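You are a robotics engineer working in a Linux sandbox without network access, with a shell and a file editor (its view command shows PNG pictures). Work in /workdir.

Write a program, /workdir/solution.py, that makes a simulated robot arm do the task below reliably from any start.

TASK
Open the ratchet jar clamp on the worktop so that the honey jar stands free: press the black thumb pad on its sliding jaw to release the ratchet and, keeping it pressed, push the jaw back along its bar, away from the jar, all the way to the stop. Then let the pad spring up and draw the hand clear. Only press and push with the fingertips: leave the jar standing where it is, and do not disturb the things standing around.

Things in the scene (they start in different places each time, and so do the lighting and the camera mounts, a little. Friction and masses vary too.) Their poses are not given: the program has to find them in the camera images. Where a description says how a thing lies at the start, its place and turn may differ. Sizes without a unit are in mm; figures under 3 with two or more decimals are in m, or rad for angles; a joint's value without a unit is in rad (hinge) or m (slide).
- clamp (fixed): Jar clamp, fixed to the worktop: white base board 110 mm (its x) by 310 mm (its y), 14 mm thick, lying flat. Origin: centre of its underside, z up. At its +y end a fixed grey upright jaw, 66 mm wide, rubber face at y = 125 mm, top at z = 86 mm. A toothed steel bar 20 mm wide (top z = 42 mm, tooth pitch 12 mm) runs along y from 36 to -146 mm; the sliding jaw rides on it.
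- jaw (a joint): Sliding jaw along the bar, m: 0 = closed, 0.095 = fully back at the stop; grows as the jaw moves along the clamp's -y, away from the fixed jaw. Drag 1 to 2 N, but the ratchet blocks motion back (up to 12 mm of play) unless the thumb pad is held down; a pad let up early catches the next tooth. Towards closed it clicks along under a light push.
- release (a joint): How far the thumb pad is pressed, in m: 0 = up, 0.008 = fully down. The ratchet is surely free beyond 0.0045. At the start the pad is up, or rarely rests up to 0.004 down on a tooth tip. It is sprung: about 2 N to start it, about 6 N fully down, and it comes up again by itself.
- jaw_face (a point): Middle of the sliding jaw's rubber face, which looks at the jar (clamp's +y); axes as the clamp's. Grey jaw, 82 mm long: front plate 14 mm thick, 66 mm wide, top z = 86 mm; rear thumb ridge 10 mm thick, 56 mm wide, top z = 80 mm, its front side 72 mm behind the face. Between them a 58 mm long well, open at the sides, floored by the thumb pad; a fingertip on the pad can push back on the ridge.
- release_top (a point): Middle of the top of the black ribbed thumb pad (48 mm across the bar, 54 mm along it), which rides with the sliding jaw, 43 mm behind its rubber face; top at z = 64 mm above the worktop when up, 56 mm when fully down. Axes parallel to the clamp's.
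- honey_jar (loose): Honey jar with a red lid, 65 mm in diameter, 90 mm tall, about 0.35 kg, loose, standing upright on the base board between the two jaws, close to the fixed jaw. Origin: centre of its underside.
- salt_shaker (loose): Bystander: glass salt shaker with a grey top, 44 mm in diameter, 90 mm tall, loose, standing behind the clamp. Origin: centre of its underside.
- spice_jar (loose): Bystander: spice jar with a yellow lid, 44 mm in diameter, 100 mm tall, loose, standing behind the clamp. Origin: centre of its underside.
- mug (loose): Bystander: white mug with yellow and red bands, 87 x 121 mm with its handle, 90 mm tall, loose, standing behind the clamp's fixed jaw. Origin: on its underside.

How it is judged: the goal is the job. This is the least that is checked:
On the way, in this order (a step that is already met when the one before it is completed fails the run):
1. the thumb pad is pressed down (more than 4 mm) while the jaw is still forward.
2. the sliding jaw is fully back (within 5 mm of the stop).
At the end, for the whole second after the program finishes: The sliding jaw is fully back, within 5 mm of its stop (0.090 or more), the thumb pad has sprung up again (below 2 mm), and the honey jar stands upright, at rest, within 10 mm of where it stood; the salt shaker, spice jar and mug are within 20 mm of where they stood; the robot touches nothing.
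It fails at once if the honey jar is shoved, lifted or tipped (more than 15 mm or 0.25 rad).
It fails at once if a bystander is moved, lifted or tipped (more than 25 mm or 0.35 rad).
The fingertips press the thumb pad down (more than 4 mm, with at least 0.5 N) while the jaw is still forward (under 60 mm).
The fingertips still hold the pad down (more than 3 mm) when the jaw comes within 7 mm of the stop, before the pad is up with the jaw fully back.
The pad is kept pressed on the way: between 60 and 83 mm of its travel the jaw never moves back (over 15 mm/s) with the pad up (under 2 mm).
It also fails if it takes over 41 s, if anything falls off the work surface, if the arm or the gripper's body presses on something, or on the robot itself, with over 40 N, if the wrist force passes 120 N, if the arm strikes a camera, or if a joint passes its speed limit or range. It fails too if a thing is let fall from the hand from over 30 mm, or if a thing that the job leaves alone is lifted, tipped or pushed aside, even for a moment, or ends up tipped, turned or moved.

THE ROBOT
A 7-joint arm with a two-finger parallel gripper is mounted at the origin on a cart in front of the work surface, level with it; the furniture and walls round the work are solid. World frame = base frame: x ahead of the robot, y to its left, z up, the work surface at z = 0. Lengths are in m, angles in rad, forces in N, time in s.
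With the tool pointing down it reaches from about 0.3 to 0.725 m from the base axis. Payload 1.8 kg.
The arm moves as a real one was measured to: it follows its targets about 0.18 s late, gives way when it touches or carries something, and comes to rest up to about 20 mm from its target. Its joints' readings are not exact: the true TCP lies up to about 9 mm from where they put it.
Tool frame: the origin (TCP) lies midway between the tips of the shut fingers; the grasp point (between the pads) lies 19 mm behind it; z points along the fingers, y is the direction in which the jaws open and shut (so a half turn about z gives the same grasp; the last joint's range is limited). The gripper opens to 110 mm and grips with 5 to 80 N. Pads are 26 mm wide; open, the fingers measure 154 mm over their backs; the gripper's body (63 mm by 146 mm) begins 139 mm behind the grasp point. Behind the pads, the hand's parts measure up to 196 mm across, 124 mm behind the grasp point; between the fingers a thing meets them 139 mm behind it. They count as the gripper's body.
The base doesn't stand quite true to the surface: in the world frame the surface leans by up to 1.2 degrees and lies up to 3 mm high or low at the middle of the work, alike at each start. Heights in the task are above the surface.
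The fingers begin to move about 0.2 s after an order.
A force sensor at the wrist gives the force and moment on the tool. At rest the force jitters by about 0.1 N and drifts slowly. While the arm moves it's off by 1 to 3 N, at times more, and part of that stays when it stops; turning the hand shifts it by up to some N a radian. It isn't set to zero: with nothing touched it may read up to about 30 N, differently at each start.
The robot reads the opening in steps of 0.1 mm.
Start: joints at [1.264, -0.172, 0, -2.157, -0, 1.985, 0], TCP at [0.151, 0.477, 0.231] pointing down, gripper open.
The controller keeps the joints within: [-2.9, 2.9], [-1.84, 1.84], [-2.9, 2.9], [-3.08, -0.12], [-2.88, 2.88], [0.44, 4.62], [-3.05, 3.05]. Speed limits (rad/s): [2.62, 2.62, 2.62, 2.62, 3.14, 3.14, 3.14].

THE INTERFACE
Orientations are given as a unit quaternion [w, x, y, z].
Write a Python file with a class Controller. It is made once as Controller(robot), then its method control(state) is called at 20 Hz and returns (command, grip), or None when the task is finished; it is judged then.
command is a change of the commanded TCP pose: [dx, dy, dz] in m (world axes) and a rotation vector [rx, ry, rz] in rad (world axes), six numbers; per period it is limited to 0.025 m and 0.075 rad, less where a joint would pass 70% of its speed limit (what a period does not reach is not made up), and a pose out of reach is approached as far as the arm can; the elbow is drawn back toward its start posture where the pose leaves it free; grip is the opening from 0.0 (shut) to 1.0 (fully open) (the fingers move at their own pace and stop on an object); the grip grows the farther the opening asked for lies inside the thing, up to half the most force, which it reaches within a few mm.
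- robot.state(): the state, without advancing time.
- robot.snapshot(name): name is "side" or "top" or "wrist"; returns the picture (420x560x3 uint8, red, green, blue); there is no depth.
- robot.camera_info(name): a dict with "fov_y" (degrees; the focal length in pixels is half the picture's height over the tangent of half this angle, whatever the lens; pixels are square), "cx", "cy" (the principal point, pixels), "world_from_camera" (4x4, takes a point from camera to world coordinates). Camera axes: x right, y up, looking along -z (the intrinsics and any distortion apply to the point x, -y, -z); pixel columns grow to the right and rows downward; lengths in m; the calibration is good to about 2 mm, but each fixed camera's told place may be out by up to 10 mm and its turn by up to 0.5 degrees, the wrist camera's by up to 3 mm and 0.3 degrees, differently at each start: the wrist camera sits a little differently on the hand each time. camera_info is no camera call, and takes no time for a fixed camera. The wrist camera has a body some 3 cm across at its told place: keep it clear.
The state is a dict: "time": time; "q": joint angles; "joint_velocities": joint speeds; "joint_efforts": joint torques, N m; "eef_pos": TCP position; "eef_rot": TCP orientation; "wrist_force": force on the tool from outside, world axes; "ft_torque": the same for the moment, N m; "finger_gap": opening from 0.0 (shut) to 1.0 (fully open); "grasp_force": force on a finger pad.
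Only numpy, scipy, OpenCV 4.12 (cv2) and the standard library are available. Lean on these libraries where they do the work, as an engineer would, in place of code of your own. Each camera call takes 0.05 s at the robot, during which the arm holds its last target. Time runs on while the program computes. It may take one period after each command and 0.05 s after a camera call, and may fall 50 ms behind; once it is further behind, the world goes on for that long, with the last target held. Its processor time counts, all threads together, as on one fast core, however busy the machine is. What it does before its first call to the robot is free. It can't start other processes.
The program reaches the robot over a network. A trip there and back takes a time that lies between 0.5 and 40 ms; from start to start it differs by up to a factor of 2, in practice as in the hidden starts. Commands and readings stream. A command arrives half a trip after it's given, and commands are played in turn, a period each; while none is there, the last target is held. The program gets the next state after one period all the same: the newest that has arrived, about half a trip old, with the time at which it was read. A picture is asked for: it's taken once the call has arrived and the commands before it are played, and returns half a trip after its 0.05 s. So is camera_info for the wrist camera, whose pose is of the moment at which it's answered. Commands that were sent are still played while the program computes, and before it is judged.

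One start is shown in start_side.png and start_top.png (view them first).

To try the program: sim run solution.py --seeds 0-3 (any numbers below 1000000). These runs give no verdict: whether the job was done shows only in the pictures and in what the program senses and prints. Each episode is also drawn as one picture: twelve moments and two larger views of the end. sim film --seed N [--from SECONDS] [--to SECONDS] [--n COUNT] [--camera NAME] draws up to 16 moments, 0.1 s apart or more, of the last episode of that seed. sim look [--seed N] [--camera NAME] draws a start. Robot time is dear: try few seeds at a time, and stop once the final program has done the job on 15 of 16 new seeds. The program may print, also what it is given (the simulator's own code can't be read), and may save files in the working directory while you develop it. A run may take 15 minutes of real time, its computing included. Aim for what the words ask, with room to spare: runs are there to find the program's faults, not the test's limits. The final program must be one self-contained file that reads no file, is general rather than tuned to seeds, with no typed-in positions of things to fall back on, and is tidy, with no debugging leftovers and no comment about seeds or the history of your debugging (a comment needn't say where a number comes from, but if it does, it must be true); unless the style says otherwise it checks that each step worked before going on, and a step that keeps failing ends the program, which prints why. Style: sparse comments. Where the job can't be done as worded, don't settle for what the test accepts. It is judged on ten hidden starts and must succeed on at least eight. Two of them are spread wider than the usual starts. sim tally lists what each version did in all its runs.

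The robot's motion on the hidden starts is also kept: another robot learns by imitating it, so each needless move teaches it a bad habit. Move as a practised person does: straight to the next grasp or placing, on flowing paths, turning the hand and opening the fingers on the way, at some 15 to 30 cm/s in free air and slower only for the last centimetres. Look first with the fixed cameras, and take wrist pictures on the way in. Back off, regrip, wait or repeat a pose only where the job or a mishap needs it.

View /workdir/start_side.png

View /workdir/start_top.png

```bash
cd /workdir; ls -la; sim --help; sim run --help; sim look --help; sim film --help; nproc; python3 -V
```

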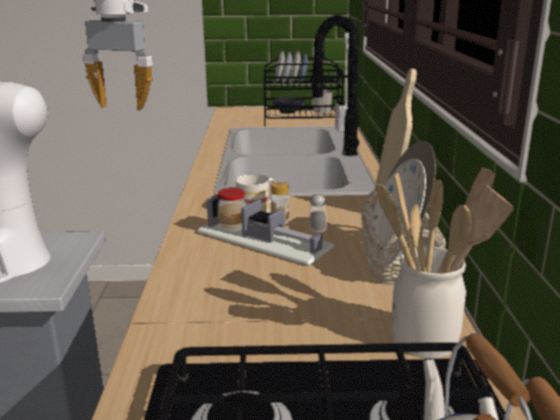

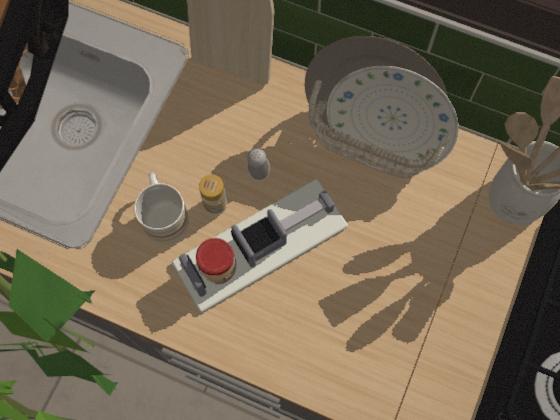

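```text
total 748
drwxr-xr-x  3 agent agent   4096 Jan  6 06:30 .
drwxr-xr-x 23 root  root    4096 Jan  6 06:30 ..
drwxr-xr-x  2 agent agent   4096 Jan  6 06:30 pics
-rw-r--r--  1 agent agent 366109 Jan  1  1970 start_side.png
-rw-r--r--  1 agent agent 381431 Jan  1  1970 start_top.png
usage: sim [-h] {run,look,film,tally} ...

positional arguments:
  {run,look,film,tally}

options:
  -h, --help            show this help message and exit
usage: sim run [-h] [--seeds SEEDS] [--film] program

positional arguments:
  program

options:
  -h, --help     show this help message and exit
  --seeds SEEDS
  --film
usage: sim look [-h] [--seed SEED] [--camera CAMERA]

options:
  -h, --help       show this help message and exit
  --seed SEED
  --camera CAMERA
usage: sim film [-h] [--seed SEED] [--from START] [--to STOP] [--n N]
                [--camera CAMERA]

options:
  -h, --help       show this help message and exit
  --seed SEED
  --from START
  --to STOP
  --n N
  --camera CAMERA
4
Python 3.13.15
```

```bash
cd /workdir; for s in 1 2 3 4 5 6 7 8 9 10 11 12; do sim look --seed $s --camera top; done; sim look --seed 1 --camera wrist; sim look --seed 1;  ls -la . pics; python3 -c "import cv2,scipy,matplotlib"
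```

```text
picture: /workdir/pics/look_1.png
picture: /workdir/pics/look_2.png
picture: /workdir/pics/look_3.png
picture: /workdir/pics/look_4.png
picture: /workdir/pics/look_5.png
picture: /workdir/pics/look_6.png
picture: /workdir/pics/look_7.png
picture: /workdir/pics/look_8.png
picture: /workdir/pics/look_9.png
picture: /workdir/pics/look_10.png
picture: /workdir/pics/look_11.png
picture: /workdir/pics/look_12.png
picture: /workdir/pics/look_13.png
picture: /workdir/pics/look_14.png
.:
total 748
drwxr-xr-x  3 agent agent   4096 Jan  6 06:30 .
drwxr-xr-x 23 root  root    4096 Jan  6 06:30 ..
drwxr-xr-x  2 agent agent   4096 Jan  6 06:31 pics
-rw-r--r--  1 agent agent 366109 Jan  1  1970 start_side.png
-rw-r--r--  1 agent agent 381431 Jan  1  1970 start_top.png

pics:
total 5264
drwxr-xr-x 2 agent agent   4096 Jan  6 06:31 .
drwxr-xr-x 3 agent agent   4096 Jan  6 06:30 ..
-rw-r--r-- 1 agent agent 378923 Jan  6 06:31 look_1.png
-rw-r--r-- 1 agent agent 378447 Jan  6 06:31 look_10.png
-rw-r--r-- 1 agent agent 388688 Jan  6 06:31 look_11.png
-rw-r--r-- 1 agent agent 388898 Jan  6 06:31 look_12.png
-rw-r--r-- 1 agent agent 377944 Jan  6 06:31 look_13.png
-rw-r--r-- 1 agent agent 368295 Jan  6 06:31 look_14.png
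-rw-r--r-- 1 agent agent 389950 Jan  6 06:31 look_2.png
-rw-r--r-- 1 agent agent 383417 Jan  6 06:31 look_3.png
-rw-r--r-- 1 agent agent 379341 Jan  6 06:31 look_4.png
-rw-r--r-- 1 agent agent 388536 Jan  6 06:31 look_5.png
-rw-r--r-- 1 agent agent 378073 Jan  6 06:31 look_6.png
-rw-r--r-- 1 agent agent 378458 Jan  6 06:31 look_7.png
-rw-r--r-- 1 agent agent 386553 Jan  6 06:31 look_8.png
-rw-r--r-- 1 agent agent 391843 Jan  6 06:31 look_9.png
Traceback (most recent call last):
  File "<string>", line 1, in <module>
    import cv2,scipy,matplotlib
ModuleNotFoundError: No module named 'matplotlib'
```

```bash
cd /workdir; python3 -c "
import cv2,numpy as np
I=[cv2.imread(f'pics/look_{i}.png') for i in range(1,13)]
cv2.imwrite('m.png',np.vstack([np.hstack(I[i:i+3]) for i in range(0,12,3)]))
cv2.imwrite('m2.png',np.hstack([cv2.imread(f'pics/look_{i}.png') for i in (13,14)]))"
```

View /workdir/m.png

View /workdir/m2.png

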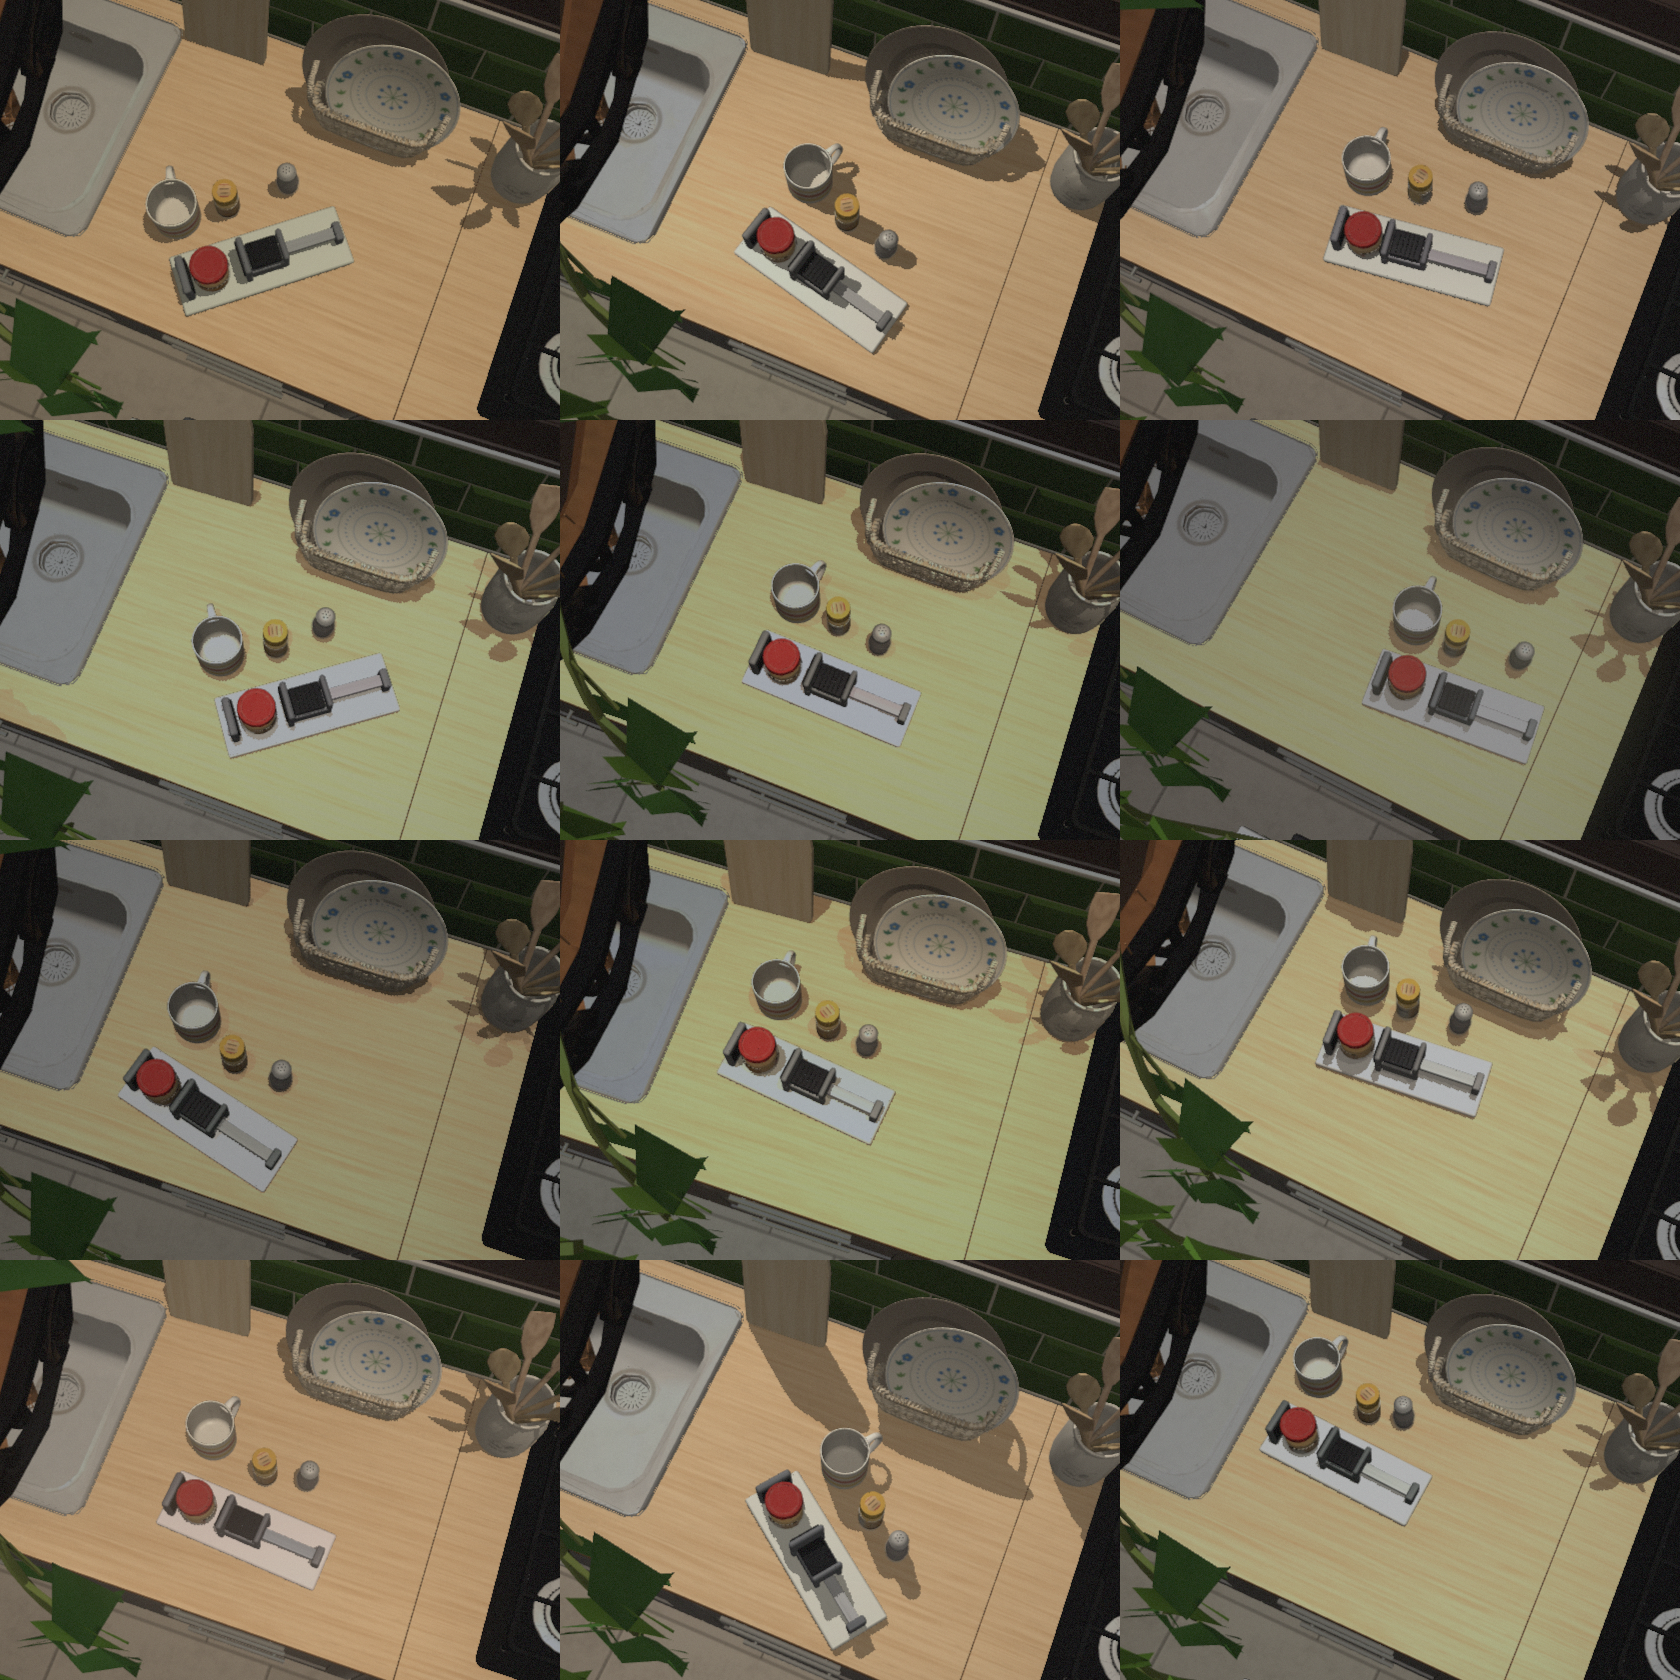

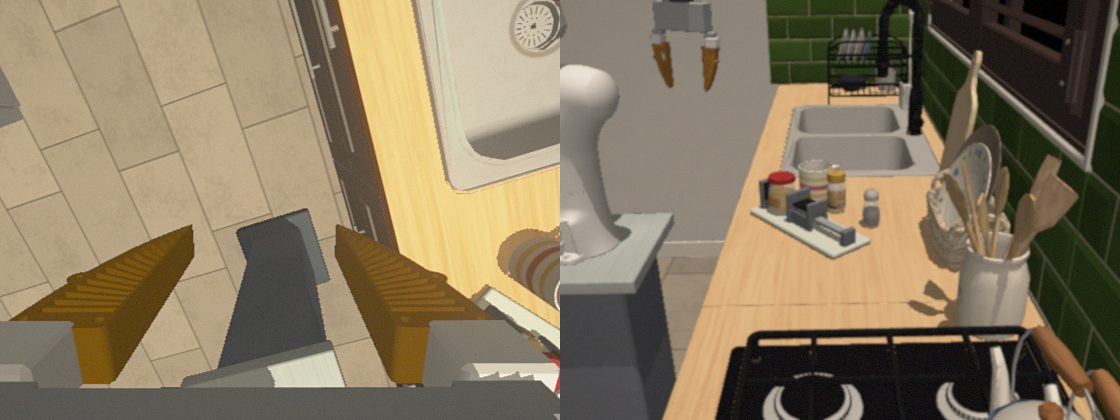

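```bash
cd /workdir; mkdir -p data; cat > probe.py <<'E'
import numpy as np, pickle, time, os
class Controller:
    def __init__(s, robot):
        s.r=robot
        d={'state':robot.state()}
        for n in ('top','side','wrist'):
            d[n]=robot.snapshot(n); d[n+'_info']=robot.camera_info(n)
        k=len([f for f in os.listdir('/workdir/data') if f.startswith('p_')])
        pickle.dump(d,open(f'/workdir/data/p_{k}_{int(d["top"].sum())}.pk','wb'))
        np.set_printoptions(precision=4,suppress=True)
        print(int(d["top"].sum()),{k:v for k,v in d.items() if k.endswith('info') or k=='state'})
    def control(s,st): return None
E
sim run probe.py --seeds 0-1; ls data pics
```

```text
seed 0: ran (1.6 s)
  peaks (forces smoothed over 0.04 s; joint_speed as a share of its limit): {'wrist_N': 0.05, 'joint_speed': 0.0}
  printed:
    74293369 {'state': {'time': 0.0, 'q': array([ 1.264 , -0.1654, -0.    , -2.1559, -0.    ,  1.9854,  0.    ]), 'joint_velocities': array([-0.0008, -0.0004, -0.001 , -0.    ,  0.    ,  0.0015,  0.0002]), 'joint_efforts': array([  0.2139, -28.1793,   0.1718,  25.5965,   0.7699,   2.7642,
            -0.0108]), 'eef_pos': array([0.151 , 0.4765, 0.2284]), 'eef_rot': array([ 0.0015,  0.8069,  0.5907, -0.0021]), 'wrist_force': array([  5.8865,  11.5078, -19.2879]), 'ft_torque': array([ 0.2866, -0.3707, -0.1366]), 'grasp_force': 0.0, 'finger_gap': 0.9999457013574662}, 'top_info': {'fov_y': 30.9210808895496, 'cx': 279.2007862378569, 'cy': 215.78344055052295, 'world_from_camera': array([[ 0.3908,  0.874 , -0.2889,  0.2035],
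           [-0.9205,  0.3737, -0.1144, -0.0736],
           [ 0.0079,  0.3106,  0.9505,  1.3213],
           [ 0.    ,  0.    ,  0.    ,  1.    ]])}, 'side_info': {'fov_y': 39.42080351529432, 'cx': 281.25643355414473, 'cy': 207.5876765299066, 'world_from_camera': array([[ 0.9991,  0.029 , -0.0298,  0.5211],
           [-0.0387,  0.386 , -0.9217, -1.1518],
           [-0.0152,  0.9221,  0.3867,  0.5787],
           [ 0.    ,  0.    ,  0.    ,  1.    ]])}, 'wrist_info': {'fov_y': 69.69809184223612, 'cx': 277.0223926038392, 'cy': 204.64922854963982, 'world_from_camera': array([[ 0.9532,  0.2922,  0.078 ,  0.184 ],
           [-0.3025,  0.9205,  0.2472,  0.5559],
           [ 0.0004, -0.2593,  0.9658,  0.4497],
           [ 0.    ,  0.    ,  0.    ,  1.    ]])}}
seed 1: ran (1.61 s)
  peaks (forces smoothed over 0.04 s; joint_speed as a share of its limit): {'wrist_N': 0.05, 'joint_speed': 0.0}
  printed:
    72627997 {'state': {'time': 0.0, 'q': array([ 1.264 , -0.1653, -0.0001, -2.156 , -0.    ,  1.9855, -0.    ]), 'joint_velocities': array([-0.0007, -0.0001,  0.0004,  0.0006,  0.0001,  0.001 ,  0.0004]), 'joint_efforts': array([  0.2214, -28.1233,   0.1987,  25.6631,   0.8198,   2.7857,
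            -0.0117]), 'eef_pos': array([0.151 , 0.4765, 0.2283]), 'eef_rot': array([ 0.0015,  0.8069,  0.5907, -0.0021]), 'wrist_force': array([  1.7673, -10.8324,  -4.9699]), 'ft_torque': array([-0.1212,  0.0253, -0.1225]), 'grasp_force': 0.0, 'finger_gap': 0.9999457013574662}, 'top_info': {'fov_y': 30.9210808895496, 'cx': 279.2007862378569, 'cy': 215.78344055052295, 'world_from_camera': array([[ 0.3791,  0.8865, -0.2654,  0.1984],
           [-0.9254,  0.3617, -0.1136, -0.0828],
           [-0.0047,  0.2887,  0.9574,  1.3136],
           [ 0.    ,  0.    ,  0.    ,  1.    ]])}, 'side_info': {'fov_y': 39.42080351529432, 'cx': 281.25643355414473, 'cy': 207.5876765299066, 'world_from_camera': array([[ 0.9997,  0.0125, -0.0197,  0.5386],
           [-0.0231,  0.4192, -0.9076, -1.1471],
           [-0.0031,  0.9078,  0.4194,  0.6025],
           [ 0.    ,  0.    ,  0.    ,  1.    ]])}, 'wrist_info': {'fov_y': 69.69809184223612, 'cx': 277.0223926038392, 'cy': 204.64922854963982, 'world_from_camera': array([[ 0.9532,  0.2922,  0.078 ,  0.184 ],
           [-0.3025,  0.9205,  0.2472,  0.5559],
           [ 0.0004, -0.2593,  0.9658,  0.4497],
           [ 0.    ,  0.    ,  0.    ,  1.    ]])}}
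2 run
data:
p_0_72627997.pk
p_1_74293369.pk

pics:
look_1.png
look_10.png
look_11.png
look_12.png
look_13.png
look_14.png
look_2.png
look_3.png
look_4.png
look_5.png
look_6.png
look_7.png
look_8.png
look_9.png
```

```bash
cd /workdir; python3 -c "
import cv2,numpy as np,pickle,glob
o=[]
for f,(a,b),(c,d) in zip(sorted(glob.glob('data/p_*')),[(165,180),(165,170)],[(175,140),(175,150)]):
    D=pickle.load(open(f,'rb'))
    o.append(np.hstack([cv2.resize(D['top'][b:b+150,a:a+200,::-1],None,fx=4,fy=4,interpolation=cv2.INTER_CUBIC),cv2.resize(D['side'][d:d+120,c:c+160,::-1],None,fx=5,fy=5,interpolation=cv2.INTER_CUBIC)]))
    from scipy.spatial.transform import Rotation as R
    s=D['state'];Rm=R.from_quat(s['eef_rot'],scalar_first=True).as_matrix();W=D['wrist_info']['world_from_camera']
    print(Rm.round(3),Rm.T@(W[:3,3]-s['eef_pos']),(Rm.T@W[:3,:3]).round(4))
cv2.imwrite('m.png',np.vstack(o))"
```

View /workdir/m.png

```text
[[ 0.302  0.953 -0.002]
 [ 0.953 -0.302 -0.005]
 [-0.005 -0.    -1.   ]] [ 0.0845073   0.00752519 -0.2218056 ] [[-4.000e-04  9.671e-01  2.543e-01]
 [ 1.000e+00  5.000e-04 -3.000e-04]
 [-4.000e-04  2.543e-01 -9.671e-01]]
[[ 0.302  0.953 -0.002]
 [ 0.953 -0.302 -0.005]
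 [-0.005  0.    -1.   ]] [ 0.08451303  0.0075253  -0.22178962] [[-4.000e-04  9.671e-01  2.543e-01]
 [ 1.000e+00  5.000e-04 -3.000e-04]
 [-4.000e-04  2.543e-01 -9.671e-01]]
```

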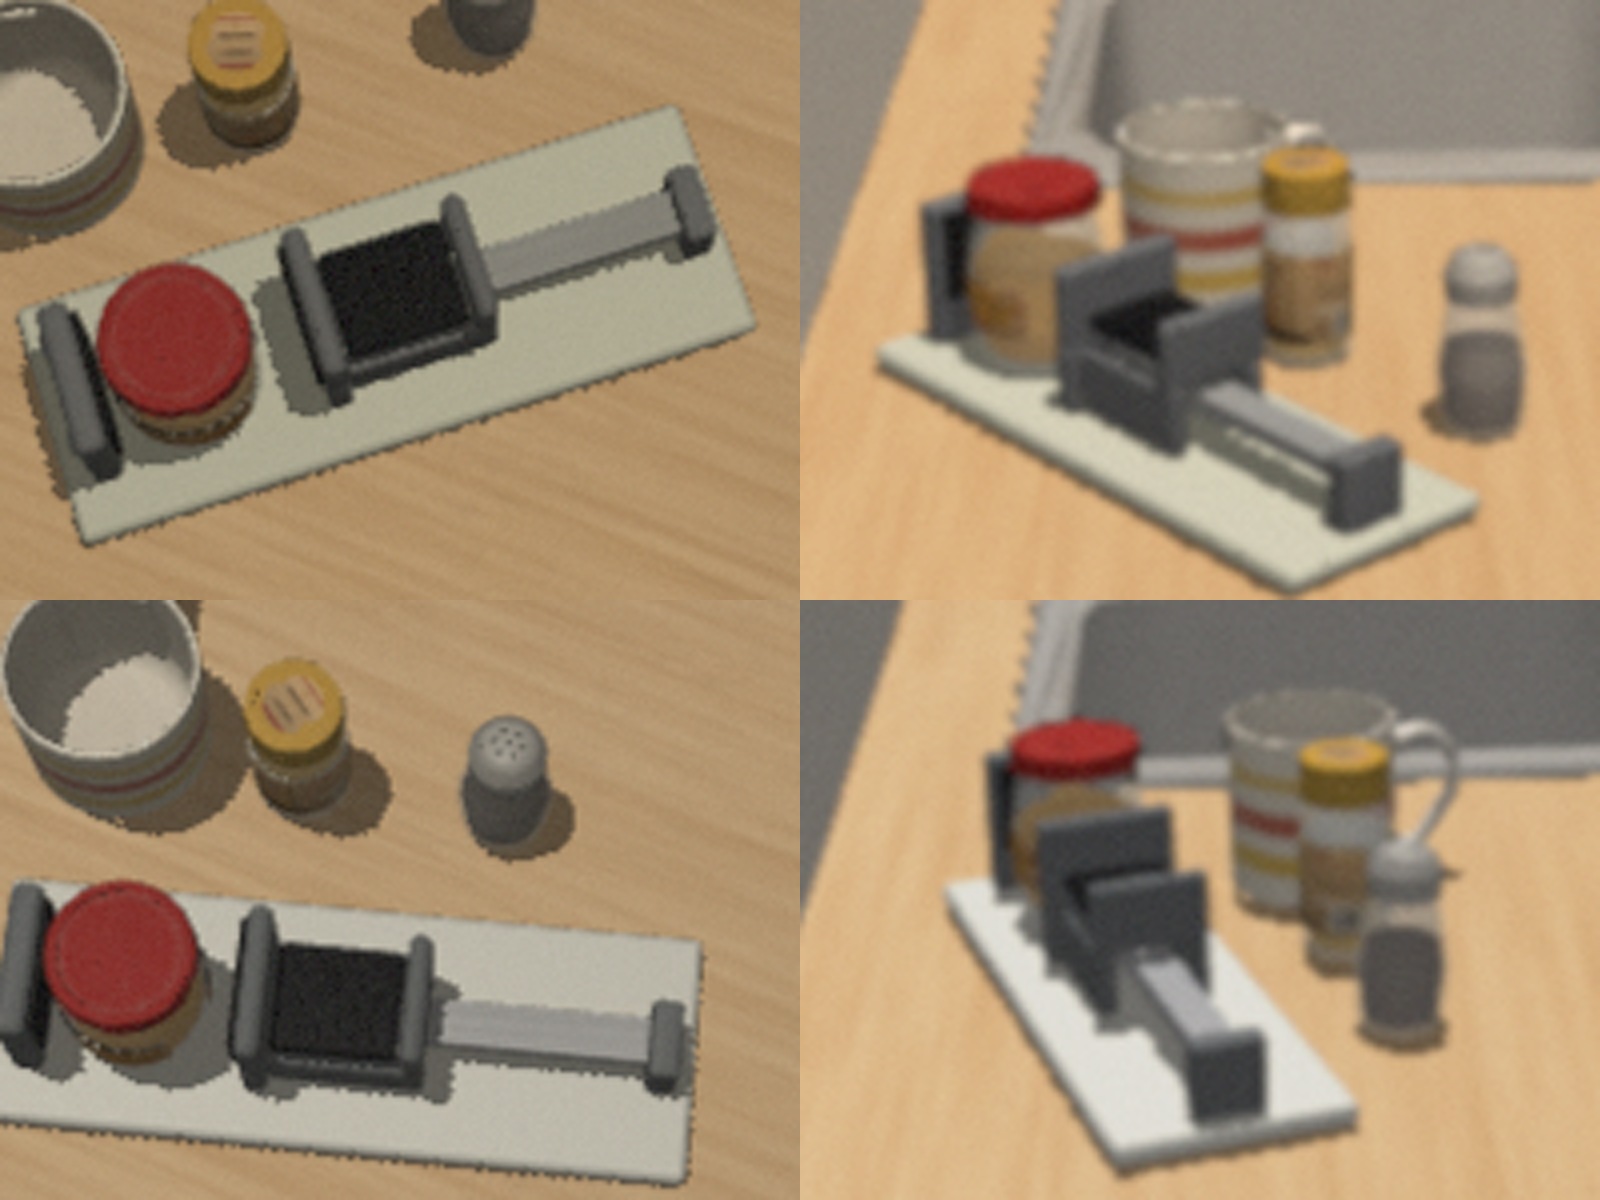

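```bash
cd /workdir; cat > vis.py <<'E'
import cv2
import numpy as np
from scipy.optimize import least_squares
from scipy.spatial.transform import Rotation

# Clamp model in its own frame, m. Boxes: (half width, y from, y to, z from, z to).
FACE_SHUT = 0.058
TRAVEL = 0.095
FIXED_BOXES = [
    (0.055, -0.155, 0.155, 0.000, 0.014),  # board
    (0.033, 0.125, 0.143, 0.014, 0.086),   # fixed jaw
    (0.010, -0.135, 0.036, 0.034, 0.042),  # bar
    (0.018, -0.147, -0.135, 0.014, 0.050),  # stop
]
JAW_BOXES = [                              # y from the rubber face
    (0.033, -0.014, 0.000, 0.018, 0.086),  # front plate
    (0.028, -0.082, -0.072, 0.018, 0.080),  # ridge
    (0.024, -0.070, -0.016, 0.056, 0.064),  # pad
    (0.028, -0.072, -0.014, 0.018, 0.050),  # carriage
]
JAR_Y, JAR_RADIUS, JAR_TOP = 0.090, 0.0325, 0.104


class View:
    """A picture with its camera."""

    def __init__(self, image, info, pose=None):
        self.image = image
        pose = np.asarray(info["world_from_camera"] if pose is None else pose)
        self.rot, self.pos = pose[:3, :3] * [1, -1, -1], pose[:3, 3]
        self.focal = image.shape[0] / 2 / np.tan(np.radians(info["fov_y"]) / 2)
        self.centre = np.array([info["cx"], info["cy"]])

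    def project(self, points):
        local = (points - self.pos) @ self.rot
        return self.centre + self.focal * local[..., :2] / local[..., 2:]

    def on_plane(self, pixel, z):
        ray = self.rot @ np.append((pixel - self.centre) / self.focal, 1)
        return self.pos + ray * (z - self.pos[2]) / ray[2]
E
cat > t1.py <<'E'
from vis import *
import pickle,glob
np.set_printoptions(precision=4,suppress=True)
D=pickle.load(open('data/p_0_72627997.pk','rb'))
v=View(D['top'],D['top_info']); s=View(D['side'],D['side_info'])
P=lambda x,y,z:v.on_plane(np.array([165+(x+.5)/4-.5,180+(y+.5)/4-.5]),z)
c=np.array([P(18,312,.014),P(86,543,.014),P(755,322,.014),P(676,106,.014)])
print(c,np.linalg.norm(c-np.roll(c,1,0),axis=1))
o=c.mean(0);ey=c[0]+c[1]-c[2]-c[3];ey/=np.linalg.norm(ey);ex=np.cross(ey,[0,0,1])
for n,a in dict(lid=(175,338,.104),fj=(50,305,.086),fj2=(92,448,.086),fp=(290,230,.086),fp2=(338,375,.086),r=(452,197,.08),r2=(487,315,.08),st=(668,172,.05),st2=(712,232,.05),pad=(385,292,.064)).items():
    p=P(*a)-o;print(n,p@ex,p@ey)
E
python3 t1.py
```

```text
[[ 0.4144  0.2216  0.014 ]
 [ 0.3326  0.1518  0.014 ]
 [ 0.5326 -0.0801  0.014 ]
 [ 0.6123 -0.0122  0.014 ]] [0.3063 0.1075 0.3063 0.1047]
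lid -0.0019775863242832378 0.088859570837203
fj 0.032394872890974286 0.13458431454143277
fj2 -0.03101427635574185 0.13488143869610847
fp 0.03184849272914888 0.030189810431670225
fp2 -0.033573196312077426 0.029847873090660736
r 0.025780574096455337 -0.039190527766531064
r2 -0.02739771372072942 -0.03706127953602636
st 0.015166571319532205 -0.13400831019279696
st2 -0.016183576418173428 -0.14305160389090535
pad -0.0006826458870907583 -0.0004888697839540431
```

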